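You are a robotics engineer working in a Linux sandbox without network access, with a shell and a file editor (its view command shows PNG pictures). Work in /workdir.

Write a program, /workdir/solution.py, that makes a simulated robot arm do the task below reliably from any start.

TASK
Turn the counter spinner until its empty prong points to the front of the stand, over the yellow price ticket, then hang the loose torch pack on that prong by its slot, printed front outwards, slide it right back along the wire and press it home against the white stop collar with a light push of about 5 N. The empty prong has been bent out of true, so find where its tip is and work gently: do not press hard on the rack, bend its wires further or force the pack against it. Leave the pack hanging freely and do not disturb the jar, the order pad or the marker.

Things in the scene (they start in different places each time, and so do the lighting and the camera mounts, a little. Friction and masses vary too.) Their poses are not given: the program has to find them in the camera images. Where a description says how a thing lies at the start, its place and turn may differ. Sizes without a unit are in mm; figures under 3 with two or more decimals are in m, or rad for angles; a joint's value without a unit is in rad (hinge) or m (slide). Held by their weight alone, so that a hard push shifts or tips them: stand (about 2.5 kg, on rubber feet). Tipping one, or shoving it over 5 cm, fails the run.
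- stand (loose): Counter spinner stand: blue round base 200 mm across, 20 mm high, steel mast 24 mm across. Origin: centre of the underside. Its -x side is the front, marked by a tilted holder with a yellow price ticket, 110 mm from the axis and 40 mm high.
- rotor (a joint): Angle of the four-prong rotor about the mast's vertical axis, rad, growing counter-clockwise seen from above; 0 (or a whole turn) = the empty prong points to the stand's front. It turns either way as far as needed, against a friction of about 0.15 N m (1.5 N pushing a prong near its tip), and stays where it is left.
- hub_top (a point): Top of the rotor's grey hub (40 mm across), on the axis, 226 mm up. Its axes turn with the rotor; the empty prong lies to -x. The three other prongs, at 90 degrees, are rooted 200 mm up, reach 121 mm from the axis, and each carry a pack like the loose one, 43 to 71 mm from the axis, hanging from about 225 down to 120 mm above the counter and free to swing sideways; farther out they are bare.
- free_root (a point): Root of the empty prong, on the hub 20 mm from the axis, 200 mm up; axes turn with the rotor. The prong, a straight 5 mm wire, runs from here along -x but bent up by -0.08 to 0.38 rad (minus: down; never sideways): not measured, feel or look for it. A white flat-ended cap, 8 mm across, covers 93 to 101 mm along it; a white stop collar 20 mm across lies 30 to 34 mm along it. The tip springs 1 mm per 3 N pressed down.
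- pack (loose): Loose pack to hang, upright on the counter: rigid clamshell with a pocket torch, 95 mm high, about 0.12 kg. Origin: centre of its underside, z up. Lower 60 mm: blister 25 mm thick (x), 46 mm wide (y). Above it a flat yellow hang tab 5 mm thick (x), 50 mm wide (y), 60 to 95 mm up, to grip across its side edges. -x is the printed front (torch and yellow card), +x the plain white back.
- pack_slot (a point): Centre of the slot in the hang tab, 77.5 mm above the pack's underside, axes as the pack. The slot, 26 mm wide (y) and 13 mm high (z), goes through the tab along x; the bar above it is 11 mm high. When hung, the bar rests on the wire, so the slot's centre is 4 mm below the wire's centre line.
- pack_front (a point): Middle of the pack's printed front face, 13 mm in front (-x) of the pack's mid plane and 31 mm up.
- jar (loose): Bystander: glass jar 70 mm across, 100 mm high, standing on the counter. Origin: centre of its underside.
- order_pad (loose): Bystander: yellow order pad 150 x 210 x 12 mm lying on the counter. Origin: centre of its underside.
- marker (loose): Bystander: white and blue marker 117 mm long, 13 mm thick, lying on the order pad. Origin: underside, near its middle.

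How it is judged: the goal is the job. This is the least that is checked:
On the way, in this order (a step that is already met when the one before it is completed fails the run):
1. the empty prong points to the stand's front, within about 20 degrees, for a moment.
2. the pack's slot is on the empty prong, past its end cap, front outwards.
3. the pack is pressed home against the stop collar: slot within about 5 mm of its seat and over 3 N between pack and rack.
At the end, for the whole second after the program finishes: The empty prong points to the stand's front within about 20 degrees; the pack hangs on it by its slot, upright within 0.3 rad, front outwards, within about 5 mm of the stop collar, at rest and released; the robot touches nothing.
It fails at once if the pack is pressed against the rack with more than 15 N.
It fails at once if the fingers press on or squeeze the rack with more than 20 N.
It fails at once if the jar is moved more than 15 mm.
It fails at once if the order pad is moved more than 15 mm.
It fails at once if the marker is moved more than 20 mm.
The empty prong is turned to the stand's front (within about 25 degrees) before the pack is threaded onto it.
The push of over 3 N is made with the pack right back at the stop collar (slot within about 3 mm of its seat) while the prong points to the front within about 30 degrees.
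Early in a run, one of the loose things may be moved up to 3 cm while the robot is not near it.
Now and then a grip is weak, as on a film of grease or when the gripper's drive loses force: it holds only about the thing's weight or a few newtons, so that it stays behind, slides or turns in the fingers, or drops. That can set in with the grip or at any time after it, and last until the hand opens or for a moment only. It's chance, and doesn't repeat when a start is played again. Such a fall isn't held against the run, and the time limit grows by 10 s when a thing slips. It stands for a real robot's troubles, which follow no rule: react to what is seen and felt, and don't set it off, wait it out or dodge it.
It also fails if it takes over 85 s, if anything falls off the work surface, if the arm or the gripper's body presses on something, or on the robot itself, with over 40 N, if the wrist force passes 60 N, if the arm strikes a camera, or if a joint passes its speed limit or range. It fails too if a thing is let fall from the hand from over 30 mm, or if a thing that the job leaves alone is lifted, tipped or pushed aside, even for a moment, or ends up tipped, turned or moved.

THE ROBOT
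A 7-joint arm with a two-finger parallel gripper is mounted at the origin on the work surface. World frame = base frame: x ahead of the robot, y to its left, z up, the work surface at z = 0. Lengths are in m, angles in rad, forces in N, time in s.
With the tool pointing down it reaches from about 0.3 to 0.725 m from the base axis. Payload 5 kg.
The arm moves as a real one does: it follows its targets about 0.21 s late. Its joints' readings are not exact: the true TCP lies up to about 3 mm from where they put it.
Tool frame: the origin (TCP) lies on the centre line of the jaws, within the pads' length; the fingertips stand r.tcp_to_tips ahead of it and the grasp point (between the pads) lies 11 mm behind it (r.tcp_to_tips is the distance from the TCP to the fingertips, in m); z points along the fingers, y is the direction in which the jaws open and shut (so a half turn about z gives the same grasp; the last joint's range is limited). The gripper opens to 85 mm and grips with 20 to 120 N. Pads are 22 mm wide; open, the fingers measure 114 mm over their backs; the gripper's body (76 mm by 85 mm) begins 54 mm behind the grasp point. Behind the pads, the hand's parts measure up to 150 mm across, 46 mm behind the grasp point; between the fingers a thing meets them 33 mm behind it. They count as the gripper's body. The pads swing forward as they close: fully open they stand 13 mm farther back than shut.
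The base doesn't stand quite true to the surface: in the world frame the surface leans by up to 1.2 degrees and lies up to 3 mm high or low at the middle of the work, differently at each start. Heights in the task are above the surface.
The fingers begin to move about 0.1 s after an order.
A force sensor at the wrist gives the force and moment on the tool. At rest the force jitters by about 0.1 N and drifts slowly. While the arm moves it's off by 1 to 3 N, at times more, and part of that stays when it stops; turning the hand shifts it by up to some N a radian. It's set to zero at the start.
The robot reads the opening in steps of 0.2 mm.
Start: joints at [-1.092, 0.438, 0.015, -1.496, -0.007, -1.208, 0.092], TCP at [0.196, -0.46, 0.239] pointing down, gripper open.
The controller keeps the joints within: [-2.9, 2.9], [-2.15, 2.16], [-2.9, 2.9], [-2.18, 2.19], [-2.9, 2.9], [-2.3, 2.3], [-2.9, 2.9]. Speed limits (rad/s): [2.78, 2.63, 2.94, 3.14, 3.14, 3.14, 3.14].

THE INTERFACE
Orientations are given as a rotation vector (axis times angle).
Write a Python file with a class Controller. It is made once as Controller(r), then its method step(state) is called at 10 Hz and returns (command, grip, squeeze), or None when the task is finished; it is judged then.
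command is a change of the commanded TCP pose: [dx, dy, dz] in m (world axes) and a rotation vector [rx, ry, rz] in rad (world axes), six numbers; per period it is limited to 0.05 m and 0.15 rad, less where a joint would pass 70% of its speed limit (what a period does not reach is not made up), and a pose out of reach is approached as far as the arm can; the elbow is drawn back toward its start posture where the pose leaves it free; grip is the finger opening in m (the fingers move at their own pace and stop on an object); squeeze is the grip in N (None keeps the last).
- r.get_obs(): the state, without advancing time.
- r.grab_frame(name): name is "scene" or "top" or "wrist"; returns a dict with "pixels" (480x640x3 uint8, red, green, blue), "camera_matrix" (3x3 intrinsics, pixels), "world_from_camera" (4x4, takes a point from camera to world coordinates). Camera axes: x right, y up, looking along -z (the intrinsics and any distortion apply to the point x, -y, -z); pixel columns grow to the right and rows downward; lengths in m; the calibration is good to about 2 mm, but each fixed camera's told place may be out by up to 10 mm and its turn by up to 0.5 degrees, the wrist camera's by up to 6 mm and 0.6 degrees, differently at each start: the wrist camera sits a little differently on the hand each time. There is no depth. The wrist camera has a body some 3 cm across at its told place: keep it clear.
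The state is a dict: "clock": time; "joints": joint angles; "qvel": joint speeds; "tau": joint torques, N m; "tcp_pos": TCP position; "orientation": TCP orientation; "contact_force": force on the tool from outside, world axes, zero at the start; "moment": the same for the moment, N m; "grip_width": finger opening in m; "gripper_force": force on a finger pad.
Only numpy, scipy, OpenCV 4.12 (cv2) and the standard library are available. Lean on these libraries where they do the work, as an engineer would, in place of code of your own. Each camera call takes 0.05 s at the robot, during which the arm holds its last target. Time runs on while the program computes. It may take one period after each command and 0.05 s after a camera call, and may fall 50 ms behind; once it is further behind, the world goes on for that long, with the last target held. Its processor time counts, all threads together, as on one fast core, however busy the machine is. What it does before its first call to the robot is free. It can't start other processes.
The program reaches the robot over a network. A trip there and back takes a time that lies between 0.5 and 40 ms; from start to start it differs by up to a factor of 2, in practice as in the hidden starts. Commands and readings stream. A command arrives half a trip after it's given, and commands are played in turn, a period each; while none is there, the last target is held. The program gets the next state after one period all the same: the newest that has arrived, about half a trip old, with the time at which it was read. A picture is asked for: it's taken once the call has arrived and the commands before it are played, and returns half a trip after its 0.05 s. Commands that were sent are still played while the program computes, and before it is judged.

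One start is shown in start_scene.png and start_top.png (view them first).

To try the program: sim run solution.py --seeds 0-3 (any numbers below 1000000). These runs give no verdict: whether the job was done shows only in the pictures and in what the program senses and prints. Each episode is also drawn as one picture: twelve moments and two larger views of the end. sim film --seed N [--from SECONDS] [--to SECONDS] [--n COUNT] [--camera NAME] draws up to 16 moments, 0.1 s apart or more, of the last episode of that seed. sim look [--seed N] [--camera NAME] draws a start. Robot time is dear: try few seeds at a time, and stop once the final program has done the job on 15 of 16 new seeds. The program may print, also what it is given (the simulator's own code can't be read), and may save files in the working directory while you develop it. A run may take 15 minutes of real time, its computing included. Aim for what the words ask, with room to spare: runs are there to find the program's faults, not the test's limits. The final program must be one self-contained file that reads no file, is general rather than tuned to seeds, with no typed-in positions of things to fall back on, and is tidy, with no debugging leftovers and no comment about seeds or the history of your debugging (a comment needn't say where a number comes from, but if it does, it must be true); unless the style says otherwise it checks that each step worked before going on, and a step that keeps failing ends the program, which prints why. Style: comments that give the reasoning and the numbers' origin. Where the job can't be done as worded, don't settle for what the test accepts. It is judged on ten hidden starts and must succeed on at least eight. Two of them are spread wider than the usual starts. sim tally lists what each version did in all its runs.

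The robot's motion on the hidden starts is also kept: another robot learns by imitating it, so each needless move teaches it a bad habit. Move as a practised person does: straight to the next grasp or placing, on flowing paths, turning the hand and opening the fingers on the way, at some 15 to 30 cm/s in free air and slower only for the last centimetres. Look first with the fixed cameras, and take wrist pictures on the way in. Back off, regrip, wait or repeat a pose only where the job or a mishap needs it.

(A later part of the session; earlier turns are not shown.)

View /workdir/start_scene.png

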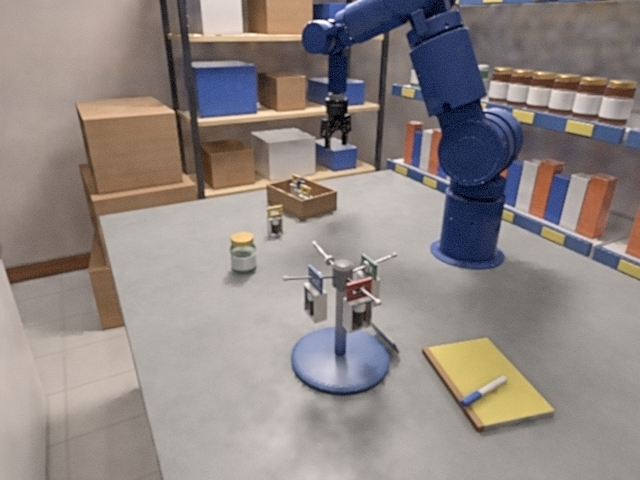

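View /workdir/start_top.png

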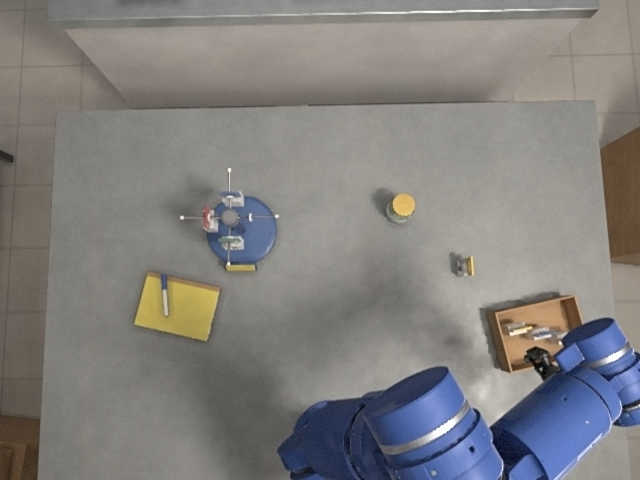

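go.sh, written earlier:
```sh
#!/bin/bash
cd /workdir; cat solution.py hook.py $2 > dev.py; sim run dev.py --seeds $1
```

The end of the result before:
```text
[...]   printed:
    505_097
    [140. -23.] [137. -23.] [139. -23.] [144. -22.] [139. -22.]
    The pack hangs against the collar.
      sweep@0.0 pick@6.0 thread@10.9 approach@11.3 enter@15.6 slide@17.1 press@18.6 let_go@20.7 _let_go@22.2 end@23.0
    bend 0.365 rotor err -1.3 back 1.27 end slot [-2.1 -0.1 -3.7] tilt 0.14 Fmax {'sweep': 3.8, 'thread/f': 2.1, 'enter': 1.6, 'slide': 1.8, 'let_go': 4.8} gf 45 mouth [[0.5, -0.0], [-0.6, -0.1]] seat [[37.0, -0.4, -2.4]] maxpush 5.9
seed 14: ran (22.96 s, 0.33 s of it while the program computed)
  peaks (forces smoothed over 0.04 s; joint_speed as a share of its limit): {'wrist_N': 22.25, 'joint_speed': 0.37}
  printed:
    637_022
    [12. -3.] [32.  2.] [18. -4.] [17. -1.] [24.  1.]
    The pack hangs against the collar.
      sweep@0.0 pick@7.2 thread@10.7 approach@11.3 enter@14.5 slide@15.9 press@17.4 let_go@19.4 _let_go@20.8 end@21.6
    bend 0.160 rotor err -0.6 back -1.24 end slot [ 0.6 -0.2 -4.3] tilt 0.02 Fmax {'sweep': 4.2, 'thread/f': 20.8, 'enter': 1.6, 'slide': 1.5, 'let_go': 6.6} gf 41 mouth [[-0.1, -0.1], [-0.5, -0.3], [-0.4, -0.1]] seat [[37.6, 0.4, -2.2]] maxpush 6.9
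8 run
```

```bash
cd /workdir && wc solution.py && sed -n 1,520p solution.py
```

```bash
cd /workdir && cat go.sh hook.py ed.py linger.py; ls
```

```text
 1116  7148 54540 solution.py
"""Turn the spinner's empty prong to the front, hang the torch pack on it and press it home.

The top camera gives rough places (it may be 2 cm out). From then on, wire-frame models of the
rack and the pack are fitted to the edges in wrist pictures taken while the arm moves, and the
route bends to follow them. The slot (13 mm high) clears the cap (8 mm) by only 2.5 mm, less than
the arm's and the camera mount's errors, so the held pack and the prong are measured with the same
camera from nearly the same place: those errors then cancel.

Units are m, rad, N and s. Sizes are the task's unless a comment says otherwise.
A "hand" is six numbers: TCP position, then yaw, pitch and roll away from pointing straight down.
"""
import copy
from collections import deque

import cv2
import numpy as np
from numpy.linalg import inv, norm
from scipy import ndimage
from scipy.spatial.transform import Rotation

cv2.setNumThreads(1)  # processor time is summed over threads, so more of them gain nothing
cv2.cvtColor(np.zeros((1, 1, 3), np.float32), cv2.COLOR_RGB2Lab)  # build its tables off the clock
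EX, EY, EZ = np.eye(3)

# The rack. Places on a prong are distances along it from its root.
ROOT_HEIGHT, HUB_RADIUS, WIRE_RADIUS = 0.200, 0.020, 0.0025
CAP_FROM, CAP_TO, CAP_RADIUS = 0.093, 0.101, 0.004
COLLAR_FROM, COLLAR_TO, COLLAR_RADIUS = 0.030, 0.034, 0.010
MID_BEND = 0.15  # middle of the empty prong's range; pictures show the others slope about as much

# The pack in its own axes; boxes are (lowest corner, highest corner).
BLISTER = (-0.0125, -0.023, 0.0), (0.0125, 0.023, 0.060)
TAB = (-0.0025, -0.025, 0.060), (0.0025, 0.025, 0.095)
SLOT = np.array([0, 0, 0.0775])
HALF_TAB, HALF_SLOT = 0.0025, 0.0065
MOUTH = CAP_TO + HALF_TAB  # where the slot's centre is when the tab meets the cap ...
SEAT = COLLAR_TO + HALF_TAB  # ... and when it lies against the collar

# The hand.
PERIOD = 0.1
LAG = PERIOD + 0.23  # a command takes a period to play; the readings follow 0.23 s later (measured)
FAST, TURN_RATE = 0.30, 1.4  # free air; a command may turn the hand by 1.5 rad/s at most
OPEN, SHUT_ON_TAB = 0.064, 0.040  # 7 mm clear of the tab each side; 10 mm short, so a loss shows
SOFT, FIRM = 20.0, 40.0
PUSH = 5.0
STIFFNESS = 9000.0  # N per m commanded, pushing the pack on the collar (measured)


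class Failure(Exception):
    """A step has failed for good."""


class Slipped(Exception):
    """The pack has moved in the fingers or left them."""


# ---------------------------------------------------------------------------------- geometry

def pose(pos=(0, 0, 0), turn=(0, 0, 0)):
    T = np.eye(4)
    T[:3, :3] = cv2.Rodrigues(np.array(turn, float))[0]
    T[:3, 3] = pos
    return T


def apply(T, points):
    return points @ T[:3, :3].T + T[:3, 3]


def wrap(angle):
    return (angle + np.pi) % (2 * np.pi) - np.pi


def heading(v):
    return np.arctan2(v[1], v[0])


def towards(angle):
    return np.array([np.cos(angle), np.sin(angle), 0.0])


FLIP = pose(turn=np.pi * EX)


def hand_pose(hand):
    return pose(hand[:3], Rotation.from_euler("ZYX", hand[3:]).as_rotvec()) @ FLIP


def hand_of(T, near=None):
    """The last joint is at mid range when the hand's x points away from the base, so the yaw is
    counted from there (or from `near`): blending two hands then never crosses the joint's stop."""
    angles = Rotation.from_matrix((T @ FLIP)[:3, :3]).as_euler("ZYX")
    near = heading(T[:3, 3]) if near is None else near
    angles[0] = near + wrap(angles[0] - near)
    return np.r_[T[:3, 3], angles]


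def corners(lo, hi):
    return np.stack(np.meshgrid(*zip(lo, hi)), -1).reshape(-1, 3)


def behind_box(points, eye, box):
    ray = eye - points + 1e-12
    t0, t1 = (np.add(box[0], 1e-4) - points) / ray, (np.add(box[1], -1e-4) - points) / ray
    enter, leave = np.minimum(t0, t1).max(1), np.maximum(t0, t1).min(1)
    return (enter < leave) & (leave > 0) & (enter < 1)


# ---------------------------------------------------------------------------------- pictures

class View:
    """A picture in Lab colours with its camera (x right, y down, looking along z)."""

    def __init__(self, frame):
        self.K = np.array(frame["camera_matrix"])
        self.T = np.array(frame["world_from_camera"]) @ FLIP
        smooth = cv2.GaussianBlur(frame["pixels"].astype(np.float32) / 255, (0, 0), 0.8)
        self.lab = cv2.cvtColor(smooth, cv2.COLOR_RGB2Lab)
        self.grain = np.median(norm(self.lab[::8, 1::8] - self.lab[::8, ::8], axis=2))  # noise per px
        self.solids = []  # (pose, box) of things that may hide others
        self.busy = np.zeros(self.lab.shape[:2], np.uint8)  # pixels near known edges, which would mislead
        self.smear = np.zeros(3)  # how far the camera may have been from its place, by its motion
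        self._edge_maps = []

    @property
    def eye(self):
        return self.T[:3, 3]

    def placed(self, T):
        """The same picture with the camera at T, to measure in other axes."""
        other = copy.copy(self)
        other.T, other.solids, other.busy = T, [], np.zeros_like(self.busy)
        return other

    def project(self, points):
        c = np.einsum("...i,ij->...j", points - self.eye, self.T[:3, :3])
        return c[..., :2] / np.maximum(c[..., 2:], 1e-3) * self.K[0, 0] + self.K[:2, 2]

    def at(self, uv):
        flat = uv.astype(np.float32).reshape(len(uv), -1, 2)
        lab = cv2.remap(self.lab, flat, None, cv2.INTER_LINEAR, borderMode=cv2.BORDER_REPLICATE)
        return lab.reshape(*uv.shape[:-1], 3)

    def sample(self, points):
        return self.at(self.project(points))

    def sees(self, points, margin=4):
        uv, last = self.project(points), np.array(self.busy.shape[::-1]) - 1
        col, row = np.clip(uv, 0, last).astype(int).T
        seen = np.all((uv > margin) & (uv < last - margin), 1) & (self.busy[row, col] == 0)
        for T, box in self.solids:
            seen &= ~behind_box(apply(inv(T), points), apply(inv(T), self.eye), box)
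        return seen

    def nearest_edge(self, uv, normal, reach):
        """Distance (px) along each normal to the likeliest edge, and its strength over the noise."""
        s = np.arange(-reach - 1, reach + 1.1, 0.5)
        along = np.array([-2, 0, 2])[:, None] * (normal[:, ::-1] * [1, -1])[:, None, None]
        profile = self.at(uv[:, None, None] + s[:, None, None] * normal[:, None, None] + along).mean(2)
        slope = norm(profile[:, 2:] - profile[:, :-2], axis=2)
        left, mid, right, s = slope[:, :-2], slope[:, 1:-1], slope[:, 2:], s[2:-2]
        score = np.sqrt(mid) * ((mid >= left) & (mid > right)) * np.exp(-(s / reach) ** 2)
        k = np.arange(len(uv)), score.argmax(1)
        bow = np.minimum(left[k] - 2 * mid[k] + right[k], -1e-6)  # parabola through the peak
        return s[k[1]] + np.clip((left[k] - right[k]) / bow, -1, 1) / 4, mid[k] * (score[k] > 0) / self.grain

    def edge_maps(self):
        """Half-size maps of edges in eight directions, levelled so that faint ones count too."""
        if not self._edge_maps:
            half = cv2.resize(self.lab, None, fx=0.5, fy=0.5, interpolation=cv2.INTER_AREA)
            gx, gy = (cv2.Sobel(half, -1, k, 1 - k, scale=1 / 8) for k in (1, 0))
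            xx, xy, yy = (cv2.transform(m, np.ones((1, 3))) for m in (gx * gx, gx * gy, gy * gy))
            maps = []
            for a in np.arange(8) * np.pi / 8:
                c, s = float(np.cos(a)), float(np.sin(a))
                share = (c * c * xx + 2 * c * s * xy + s * s * yy) / (xx + yy + 4)
                maps.append(cv2.GaussianBlur(share * share, (0, 0), 1.0))
            maps = np.array(maps)
            maps[:, [0, -1]] = maps[:, :, [0, -1]] = 0
            self._edge_maps.append(maps)
        return self._edge_maps[0]


# ------------------------------------------------------------- rough places, from the top camera

def plane(z, cell):
    """Points that cover the arm's reach ahead of the base, at height z."""
    x, y = np.meshgrid(np.arange(0.1, 0.9, cell), np.arange(-0.65, 0.65, cell), indexing="ij")
    return np.dstack([x, y, np.full_like(x, z)])


def spokes(centre, radii, offsets, z):
    """A patch (radii by sideways offsets) about the centre for every whole degree."""
    a, r, s = np.meshgrid(np.radians(np.arange(360)), radii, offsets, indexing="ij")
    return np.stack([centre[0] + r * np.cos(a) - s * np.sin(a),
                     centre[1] + r * np.sin(a) + s * np.cos(a), np.full_like(a, z)], -1)


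def ring_mean(image, inner, outer, cell):
    n = int(outer / cell) + 1
    d = np.hypot(*np.mgrid[-n:n + 1, -n:n + 1]) * cell
    ring = ((d >= inner) & (d <= outer)).astype(np.float32)
    return cv2.filter2D(image.astype(np.float32), -1, ring / ring.sum())


def find_stand(top):
    """The stand's axis (x, y) and the headings of its front and of the empty prong."""
    cell = 0.003
    grid = plane(0.020, cell)
    b = top.sample(grid)[..., 2]
    blue = b < np.median(b) - 12
    # The base is blue out to 100 mm and no farther, which the blue arm is not.
    disc = ring_mean(blue, 0.08, 0.10, cell) - ring_mean(blue, 0.10, 0.12, cell)
    if disc.max() < 0.4:
        raise Failure("the stand's base is not in the top picture")
    axis = grid.reshape(-1, 3)[disc.argmax(), :2]

    # The ticket is a yellow strip: ignoring its yellowest parts keeps the pad's corner out.
    strip = top.sample(spokes(axis, np.linspace(0.104, 0.116, 4), np.linspace(-0.04, 0.04, 17), 0.04))
    front = np.sort(strip[..., 2].mean(1))[:, :13].mean(1).argmax()

    # The bare wires are four thin lines, lighter or darker than what is behind them.
    wire = top.sample(spokes(axis, np.linspace(0.08, 0.118, 14), [-0.007, 0, 0.007], 0.21))[..., 0]
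    ridge = np.abs(wire[..., 1] - wire[..., ::2].mean(-1)).mean(1).reshape(4, 90).sum(0)
    prongs = ndimage.gaussian_filter1d(ridge, 1.5, mode="wrap").argmax() + 90 * np.arange(4)
    # The hung packs' tabs, going clockwise from the empty prong, are green, red and blue;
    # blue is lost against the base, so the other two tell (Lab's a is red minus green).
    tabs = top.sample(spokes(axis, np.linspace(0.052, 0.064, 5), np.linspace(-0.02, 0.02, 9), 0.215))
    red = tabs[prongs, ..., 1].mean((1, 2))
    empty = prongs[(np.roll(red, 2) - np.roll(red, 1)).argmax()]
    return axis, np.radians(front), np.radians(empty)


def find_pack(top, stand):
    """The upright pack's pose, leaving open which face is the front."""
    cell = 0.002
    grid = plane(0.085, cell)
    ab = top.sample(grid)[..., 1:]
    ab = ab - np.median(ab[::4, ::4], (0, 1))
    yellow, coloured = cv2.GaussianBlur(ab[..., 1], (0, 0), 2), norm(ab, axis=2) > 8
    # The tab is the only small yellow thing with bare grey counter all round: the pad and the
    # jar's lid are larger, the spare packs stand in a brown box, the ticket is on the stand.
    alone = (ring_mean(coloured, 0.032, 0.05, cell) < 0.2) & (ring_mean(coloured, 0, 0.03, cell) < 0.5)
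    score = yellow * (alone & (norm(grid[..., :2] - stand, axis=2) > 0.15))
    if score.max() < 4:
        raise Failure("the loose pack is not in the top picture")
    near = norm(grid - grid.reshape(-1, 3)[score.argmax()], axis=2) < 0.04
    weight, xy = np.maximum(ab[near, 1] - score.max() / 2, 0), grid[near, :2]
    thin_way = np.linalg.eigh(np.cov(xy.T, aweights=weight))[1][:, 0]
    return pose([*np.average(xy, 0, weight), 0], heading(thin_way) * EZ)


# ---------------------------------------------------------------- wire frames for the wrist camera
# An edge point is a row: position, direction of the edge, weight.

def line(a, b, count, weight=1.0):
    a, b = np.array(a, float), np.array(b, float)
    share = (np.arange(count)[:, None] + 1) / (count + 1)
    return np.hstack([a + share * (b - a), np.tile([*(b - a) / norm(b - a), weight], (count, 1))])


def box_edges(box, spacing):
    c = corners(*box)
    return np.vstack([line(a, b, int(np.ceil(norm(b - a) / spacing)))
                      for i, a in enumerate(c) for b in c[:i] if np.count_nonzero(a - b) == 1])


def rod_sides(eye, start, end, radius, count, weight=1.0):
    """The two outlines of a cylinder along x."""
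    mid, half = heading(eye[1:]), np.arccos(min(radius / norm(eye[1:]), 1))
    sides = [radius * towards(a)[:2] for a in (mid - half, mid + half)]
    return np.vstack([line([start, *yz], [end, *yz], count, weight) for yz in sides])


def rod_rim(eye, x, facing, radius, count, weight=1.0):
    """The part of a cylinder's end that stands against the background."""
    a = (np.arange(count) + 0.5) * 2 * np.pi / count
    cos, sin, zero = np.cos(a), np.sin(a), np.zeros(count)
    rows = np.stack([zero + x, radius * cos, radius * sin, zero, -sin, cos, zero + weight], 1)
    return rows[(cos * eye[1] + sin * eye[2] > radius) != ((eye[0] - x) * facing > 0)]


class Model:
    """Rigid parts placed by parameters x, which an iterated Kalman filter fits to each picture.

    Subclasses give frames(x), edges(part, eye), and three doubts (sigmas) about x: at FIRST,
    added by DRIFT from one picture to the next, and added if the thing has been MOVED.
    """
    JITTER = 0.00015  # the camera's place wavers about this much from picture to picture
    ENOUGH = 20  # edge points that must be in view
    # Wide, again (the first step is too long to be linear), then fine and in more directions.
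    SEARCHES = ((5, 24), (5, 24), (7, 4)), ((3, 8), (3, 8), (4, 3)), ((2, 2), (2, 2), (2, 4), (3, 3))

    def __init__(self, x):
        self.x, self.cov = np.array(x, float), np.diag(np.square(self.FIRST))
        self.sightings = self.misses = 0

    def loosen(self, sigma):
        self.cov = self.cov + np.diag(np.square(sigma))

    def outline(self, view, x):
        """Visible edge points: pixels, normals, weights, and the pixels' derivatives by x and by
        the camera's position."""
        parts = [self.edges(k, apply(inv(T), view.eye)) for k, T in enumerate(self.frames(x))]
        part, rows = np.repeat(np.arange(len(parts)), [len(p) for p in parts]), np.vstack(parts)

        def place(values, local):
            T = np.array(self.frames(values))[part]
            return np.einsum("nij,nj->ni", T[:, :3, :3], local) + T[:, :3, 3]

        h = 1e-5
        points = place(x, rows[:, :3])
        uv = view.project(points)
        along = view.project(place(x, rows[:, :3] + h * rows[:, 3:6])) - uv
        normal = along[:, ::-1] * [1, -1] / (norm(along, axis=1, keepdims=True) + 1e-12)
        moved = [place(x + h * e, rows[:, :3]) for e in np.eye(len(x))] + [points - h * e for e in np.eye(3)]
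        J = (view.project(np.array(moved)) - uv).transpose(1, 2, 0) / h
        seen = view.sees(points)
        return uv[seen], normal[seen], rows[seen, 6], J[seen]

    def search(self, view, x, cov, pattern):
        """The likely x that lays most of the outline on like-directed edges.

        The grid spans three sigmas of those few combinations of x that move the outline most;
        pattern gives for each the step (px) and the most steps to either side.
        """
        outline = self.outline(view, x)
        if len(outline[0]) < self.ENOUGH:
            return x
        uv, normal, weight, J = (a[::1 + len(a) // 100] for a in outline)
        J, root = J[..., :len(x)], np.linalg.cholesky(cov)
        _, pixels, ways = np.linalg.svd((J @ root).reshape(-1, len(x)) / len(uv) ** 0.5, full_matrices=False)
        counts = [min(int(3 * p / step), most) for p, (step, most) in zip(pixels, pattern)]
        axes = [np.arange(-n, n + 1) * step / (p + 1e-9) for n, p, (step, _) in zip(counts, pixels, pattern)]
        sigmas = np.stack([g.ravel() for g in np.meshgrid(*axes)], 1).astype(np.float32)
        basis = root @ ways[:len(axes)].T
        shift = np.einsum("mk,kin->imn", sigmas, np.ascontiguousarray((J @ basis).T, np.float32))
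        col, row = ((uv.T[:, None].astype(np.float32) + shift) / 2 + 0.25).astype(np.int32)
        maps = view.edge_maps()
        way = np.rint(heading(normal.T) / np.pi * len(maps)).astype(int) % len(maps)
        hits = maps[way, row.clip(0, maps.shape[1] - 1), col.clip(0, maps.shape[2] - 1)]
        score = np.average(hits, 1, weight) - 0.003 * (sigmas ** 2).sum(1)  # ties go to the likelier
        return x + basis @ sigmas[score.argmax()]

    def fit(self, view, x, cov, reaches):
        """Refine from x; keep the result if about two thirds of the outline lie on edges."""
        n = len(x)
        info = np.zeros((n + 3, n + 3))
        info[:n, :n] = inv(cov)
        info[n:, n:] = inv(np.eye(3) * self.JITTER ** 2 + np.outer(view.smear, view.smear))
        shift = np.zeros(3)
        for reach in reaches:
            uv, normal, weight, J = self.outline(view, x)
            if len(uv) < self.ENOUGH:
                return False
            gap, strength = view.nearest_edge(uv + J[..., n:] @ shift, normal, reach)
            trust = weight * np.clip((strength - 1.5) / 3, 0, 1)
            A, step = np.einsum("ni,nik->nk", normal, J), np.zeros(n + 3)
            for scale in reach * np.array([0.6, 0.4, 0.25, 0.2, 0.2]):  # ever harder on outliers
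                miss = gap - A @ step
                w = trust / (1 + (miss / scale) ** 2) ** 2
                H = info + A.T @ (A * w[:, None])
                step = np.linalg.solve(H, A.T @ (w * gap) - info @ np.r_[x - self.x, shift])
            x, shift = x + step[:n], shift + step[n:]
        if np.average((np.abs(miss) < 1.2) & (strength > 2), weights=weight) < 0.65:
            return False
        self.x, self.cov = x, inv(H)[:n, :n]
        self.sightings += 1
        return True

    def track(self, view, moved=False):
        """Follow the thing into this picture: look where it was, then as far around as the doubt
        about it goes, then, if it may have been moved, as far as that goes."""
        self.loosen(self.DRIFT)
        _, normal, _, J = self.outline(view, self.x)
        A = np.einsum("ni,nik->nk", normal, J[..., :-3])
        sure = len(A) and ((A @ self.cov) * A).sum(1).max() < 4 ** 2  # to 4 px
        found = sure and self.fit(view, self.x, self.cov, (6, 3, 3))
        tries = [] if sure and moved else [(self.cov, self.ENOUGH)]
        if moved and self.sightings:  # a far jump has to be borne out by more of the outline
            unproven = self.sightings < 2 or self.misses > 1  # the last fit itself may have been wrong
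            tries.append((self.cov + np.diag(np.square(self.FIRST if unproven else self.MOVED)), 2 * self.ENOUGH))
        for cov, enough in tries:
            if not found:
                x = self.x
                for pattern in self.SEARCHES:
                    x = self.search(view, x, cov, pattern)
                found = len(self.outline(view, x)[0]) >= enough and self.fit(view, x, cov, (8, 5, 3, 3))
        self.misses = 0 if found else self.misses + 1
        return found


class Pads(Model):
    """The open pads in tool axes. x is where they seem to be: the camera mount's error, reversed."""
    FIRST, DRIFT = [0.004] * 3, [0.0] * 3

    def __init__(self, width, tips):
        super().__init__(np.zeros(3))
        rows, z = [], tips - 0.013  # fully open, the pads stand 13 mm back
        for side in (-1, 1):
            # In wrist pictures a pad's outline is 20 mm wide and 7.7 mm thick.
            inner, outer = side * width / 2, side * (width / 2 + 0.0077)
            rows += [line([-0.008, inner, z], [0.008, inner, z], 12),
                     line([-0.010, inner, z - 0.003], [-0.010, inner, z - 0.022], 12),
                     line([0.010, inner, z], [0.010, outer, z], 8),
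                     line([0.010, outer, z], [0.010, outer, z - 0.009], 6)]
        self.rows = np.vstack(rows)

    def frames(self, x):
        return [pose(x)]

    def edges(self, part, eye):
        return self.rows


class Rack(Model):
    """x: the hub's centre at root height, the empty prong's heading, the four prongs' slopes."""
    DRIFT = [0.0002] * 3 + [0.002] + [0.001] * 4
    FIRST = [0.02, 0.02, 0.005, 0.06, 0.15, 0.05, 0.05, 0.05]
    ELSEWHERE = [0.0015] * 3 + [0.01] * 5  # the arm's own errors differ from one pose to another
    MOVED = [0.013, 0.013, 0.001, 0.07] + [0.02] * 4

    def frames(self, x):
        prongs = [pose(x[:3], (x[3] + k * np.pi / 2) * EZ) @ pose(HUB_RADIUS * EX, -x[4 + k] * EY)
                  for k in range(4)]
        return prongs + [pose(x[:3], -np.pi / 2 * EY)]

    def edges(self, part, eye):
        if part == 4:  # pictures put the hub's outline, under its chamfer, 18 mm above the roots
            return rod_rim(eye, 0.018, 1, HUB_RADIUS, 32)
        rows = [rod_sides(eye, 0.058 if part else 0.038, 0.090, WIRE_RADIUS, 8 if part else 16, 0.7),
                rod_sides(eye, CAP_FROM, CAP_TO, CAP_RADIUS, 4, 0.7),
                rod_rim(eye, CAP_TO, 1, CAP_RADIUS, 16), rod_rim(eye, CAP_FROM, -1, CAP_RADIUS, 8, 0.3)]
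        if eye[0] < CAP_FROM:  # where the dark wire goes into the cap: clear even in the hand's shadow
            rows.append(rod_rim(eye, CAP_FROM, 1, WIRE_RADIUS, 10))
        if part == 0:  # the other collars are half hidden by their packs
            rows += [rod_sides(eye, COLLAR_FROM, COLLAR_TO, COLLAR_RADIUS, 3),
                     rod_rim(eye, COLLAR_TO, 1, COLLAR_RADIUS, 28),
                     rod_rim(eye, COLLAR_FROM, -1, COLLAR_RADIUS, 28)]
        return np.vstack(rows)

    @property
    def prong(self):
        """The empty prong's axes: from its root, x outwards along the wire, z up."""
        return self.frames(self.x)[0]

    def along(self, places, prongs=range(4)):
        frames = self.frames(self.x)
        return np.vstack([apply(frames[k], np.outer(places, EX)) for k in prongs])

    @property
    def solids(self):
        """The hub and the collar, which hide parts of a pack near its seat."""
        r, c = HUB_RADIUS, COLLAR_RADIUS
        return [(self.frames(self.x)[4], ((-0.015, -r, -r), (0.026, r, r))),
                (self.prong, ((COLLAR_FROM, -c, -c), (COLLAR_TO, c, c)))]

    def doubt(self, place):
        """Standard error of the empty prong's height at a place along it."""
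        row = np.zeros(8)
        row[[2, 4]] = 1, place
        return np.sqrt(row @ self.cov @ row)


class Pack(Model):
    """x: shift and turn of the pack about its slot, away from the pose it was expected in."""
    DRIFT = [0.0005] * 3 + [0.005] * 3
    FIRST = MOVED = [0.02, 0.02, 0.006, 0.02, 0.02, 0.2]
    ENOUGH = 40
    EDGES = np.vstack([box_edges(BLISTER, 0.005), box_edges(TAB, 0.004)])

    def __init__(self, expected):
        super().__init__(np.zeros(6))
        self.expected = expected

    def frames(self, x):
        return [self.expected @ pose(SLOT + x[:3], x[3:]) @ pose(-SLOT)]

    def edges(self, part, eye):
        points = self.EDGES[:, :3]
        seen = self.EDGES[~behind_box(points, eye, BLISTER) & ~behind_box(points, eye, TAB)]
        face = HALF_TAB * np.sign(eye[0])
        slot = SLOT + np.array([[face, y * 0.013, z * HALF_SLOT] for y, z in ((-1, -1), (1, -1), (1, 1), (-1, 1))])
        return np.vstack([seen] + [line(slot[i - 1], slot[i], 8 if i % 2 else 4) for i in range(4)])

    @property
    def T(self):
        return self.frames(self.x)[0]

    def back_evidence(self, view):
        """Above zero if this picture says that the model's +x face is the plain back."""
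        eye = apply(inv(self.T), view.eye) - [0, 0, 0.03]
        face = np.sign(eye[0]) * BLISTER[1][0]
        squareness = abs(eye[0] - face) / norm(eye)
        y, z = np.meshgrid(np.linspace(-0.0215, 0.0215, 29), np.linspace(0.012, 0.048, 10))
        points = apply(self.T, np.dstack([np.full_like(y, face), y, z]))
        if squareness < 0.1 or abs(eye[0]) < abs(face) or not view.sees(points[::3, ::7].reshape(-1, 3)).all():
            return 0.0
        # The front shows a dark torch between two light rims; a shadow's edge darkens one side only.
        light = view.sample(points)[..., 0]
        rims = min(light[:, :6].max(1).mean(), light[:, -6:].max(1).mean())
        torch = 1 - np.percentile(light[:, 6:-6], 20) / rims
        return np.sign(face) * squareness * np.clip((0.17 - torch) / 0.1, -1, 1)


class HeldPack(Pack):
    """The pack in tool axes. Between the pads it can only slide in its x-z plane and turn about y."""
    DRIFT = [0.0004, 0.0002, 0.0004, 0.003, 0.005, 0.003]
    FIRST = [0.003, 0.002, 0.003, 0.02, 0.05, 0.03]
    MOVED = [0.005, 0.002, 0.01, 0.03, 0.2, 0.05]


class HungPack(Pack):
    """The pack on the wire, where it may swing."""
    DRIFT = [0.0005] * 3 + [0.03, 0.03, 0.01]
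    FIRST = MOVED = [0.005, 0.002, 0.002, 0.06, 0.1, 0.04]


# ---------------------------------------------------------------------------------- the job
```

```text
#!/bin/bash
cd /workdir; cat solution.py hook.py $2 > dev.py; sim run dev.py --seeds $1

# ---- development logging
import pickle as _pk, time as _tm, os as _os, traceback as _tb
_REC=dict(steps=[],frames=[],fits=[]);_cur=[None]
_fit0=Model.fit;_sh=[0];_av=np.average
def _avg(a,*k,**kw):
    r=_av(a,*k,**kw)
    if 'weights' in kw: _sh[0]=r
    return r
np.average=_avg
def _fit(self,view,x,cov,reaches):
    ok=_fit0(self,view,x,cov,reaches)
    _REC['fits'].append(dict(f=len(_REC['frames'])-1,cls=type(self).__name__,ok=ok,share=_sh[0],wide=reaches[0]>6,x=self.x.copy(),x0=x.copy(),cov=self.cov.copy(),T=view.T.copy(),exp=getattr(self,'expected',None)))
    return ok
Model.fit=_fit
class _R:
    def __init__(s,r): s.r=r; s.tcp_to_tips=r.tcp_to_tips
    def get_obs(s): return s.r.get_obs()
    def grab_frame(s,n):
        f=s.r.grab_frame(n); _REC['frames'].append((n,f,len(_REC['steps']))); return f
_C=Controller
class Controller(_C):
    def __init__(s,r): super().__init__(_R(r)); s._ph=None
    def step(s,st):
        t=_tm.process_time()
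        try: o=super().step(st)
        except Exception: print(_tb.format_exc()[-900:]); o=None
        g=s.job;ph=[]
        while g is not None and hasattr(g,'gi_code'): ph.append(g.gi_code.co_name); g=g.gi_yieldfrom
        ph=[p for p in ph if p!='run']
        d=dict(st=st,ph='/'.join(ph),ref=s.ref.copy(),trim=s.trim.copy(),cpu=_tm.process_time()-t,back=s.back,bias=np.array(s.bias),grip=s.grip)
        if s.rack is not None: d['rack']=s.rack.x.copy();d['front']=s.front
        if s.held: d['slot']=s.slot();d['push']=s.push();d['held']=s.held.T;d['doubt']=s.rack.doubt(.1)
        _REC['steps'].append(d)
        top=[p for p in ph if p not in('follow','hold','arrive','wait_for','insist','shut')]
        if top!=s._ph: s._ph=top; s._line=getattr(s,'_line','')+' %s@%.1f'%(top[-1] if top else 'end',st['clock'])
        if len(_REC['steps'])==1: s._name='%03d_%03d'%tuple(np.abs(np.rint(_REC['steps'][0].get('rack',np.zeros(2))[:2]*1e3)));s._f=open('/workdir/data/r_%s.pkl'%s._name,'wb');s._n={k:0 for k in _REC};print(s._name)
        _pk.dump({k:v[s._n[k]:] for k,v in _REC.items()},s._f);s._f.flush();s._n={k:len(v) for k,v in _REC.items()}
        if o is None:
            name=''
            x=s.rack.x;p=apply(inv(s.rack.prong)@s.pack.T,SLOT)
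            print(name,s._line);print('bend %.3f rotor err %.1f back %.2f end slot'%(x[4],np.degrees(wrap(x[3]-s.front)),s.back),((p-[SEAT,0,0])*1e3).round(1),'tilt %.2f'%np.arccos(s.pack.T[2,2]),'Fmax',{k:round(float(max([0]+[np.linalg.norm(d['st']['contact_force']) for d in _REC['steps'] if k in d['ph']])),1) for k in('sweep','thread/f','enter','slide','let_go')},'gf %.0f'%np.median([0]+[d['st']['gripper_force'] for d in _REC['steps'] if 'held' in d]),'mouth',[(d['slot'][1:]*1e3).round(1).tolist() for d in _REC['steps'] if 'slot' in d and 0.1<d['slot'][0]<.1045 and abs(d['slot'][1])<.02][::2],'seat',[(d['slot']*1e3).round(1).tolist() for d in _REC['steps'] if 'press' in d['ph'] and d.get('push',0)>3][-1:],'maxpush %.1f'%max([0]+[d.get('push',0) for d in _REC['steps'] if 'press' in d['ph']]+[(d['st']['contact_force']-d['bias'])@s.rack.prong[:3,0] for d in _REC['steps'] if 'let_go' in d['ph']]))
        return o
import re
class Ed:
    def __init__(s,f='solution.py'): s.f=f; s.t=open(f).read()
    def rep(s,a,b):
        assert s.t.count(a)==1,(s.t.count(a),a); s.t=s.t.replace(a,b)
    def span(s,a,b,new):
        assert s.t.count(a)==1,(s.t.count(a),a); i=s.t.index(a); j=s.t.index(b,i+1) if b else len(s.t); s.t=s.t[:i]+new+s.t[j:]
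    def save(s): open(s.f,'w').write(s.t)
_lg=Controller.let_go
def _let_go(self):
    ok=yield from _lg(self)
    o=[]
    for i in range(5):
        v=self.picture();self.pack.track(v,True);T=inv(self.rack.prong)@self.pack.T
        o.append('%s'%(self.pack.T[:2,2]*1e3).round())
        yield from self.hold(1)
    print(' '.join(o))
    return ok
Controller.let_go=_let_go
bench.py
bview.py
coarse.py
common.py
data
dbg.py
dev.py
ed.py
eng.py
ex1.py
go.sh
grab.py
hook.py
kin.py
lagfit.py
lg.py
linger.py
mont.py
p1.py
p2.py
p3.py
p4.py
p5.py
p6.py
pics
rp.py
rp2.py
show.py
solution.py
start_scene.png
start_top.png
t1.py
t2.py
t3.py
t4.py
t5.py
t6.py
t7.py
v1.py
v2.py
v3.py
z.py
```

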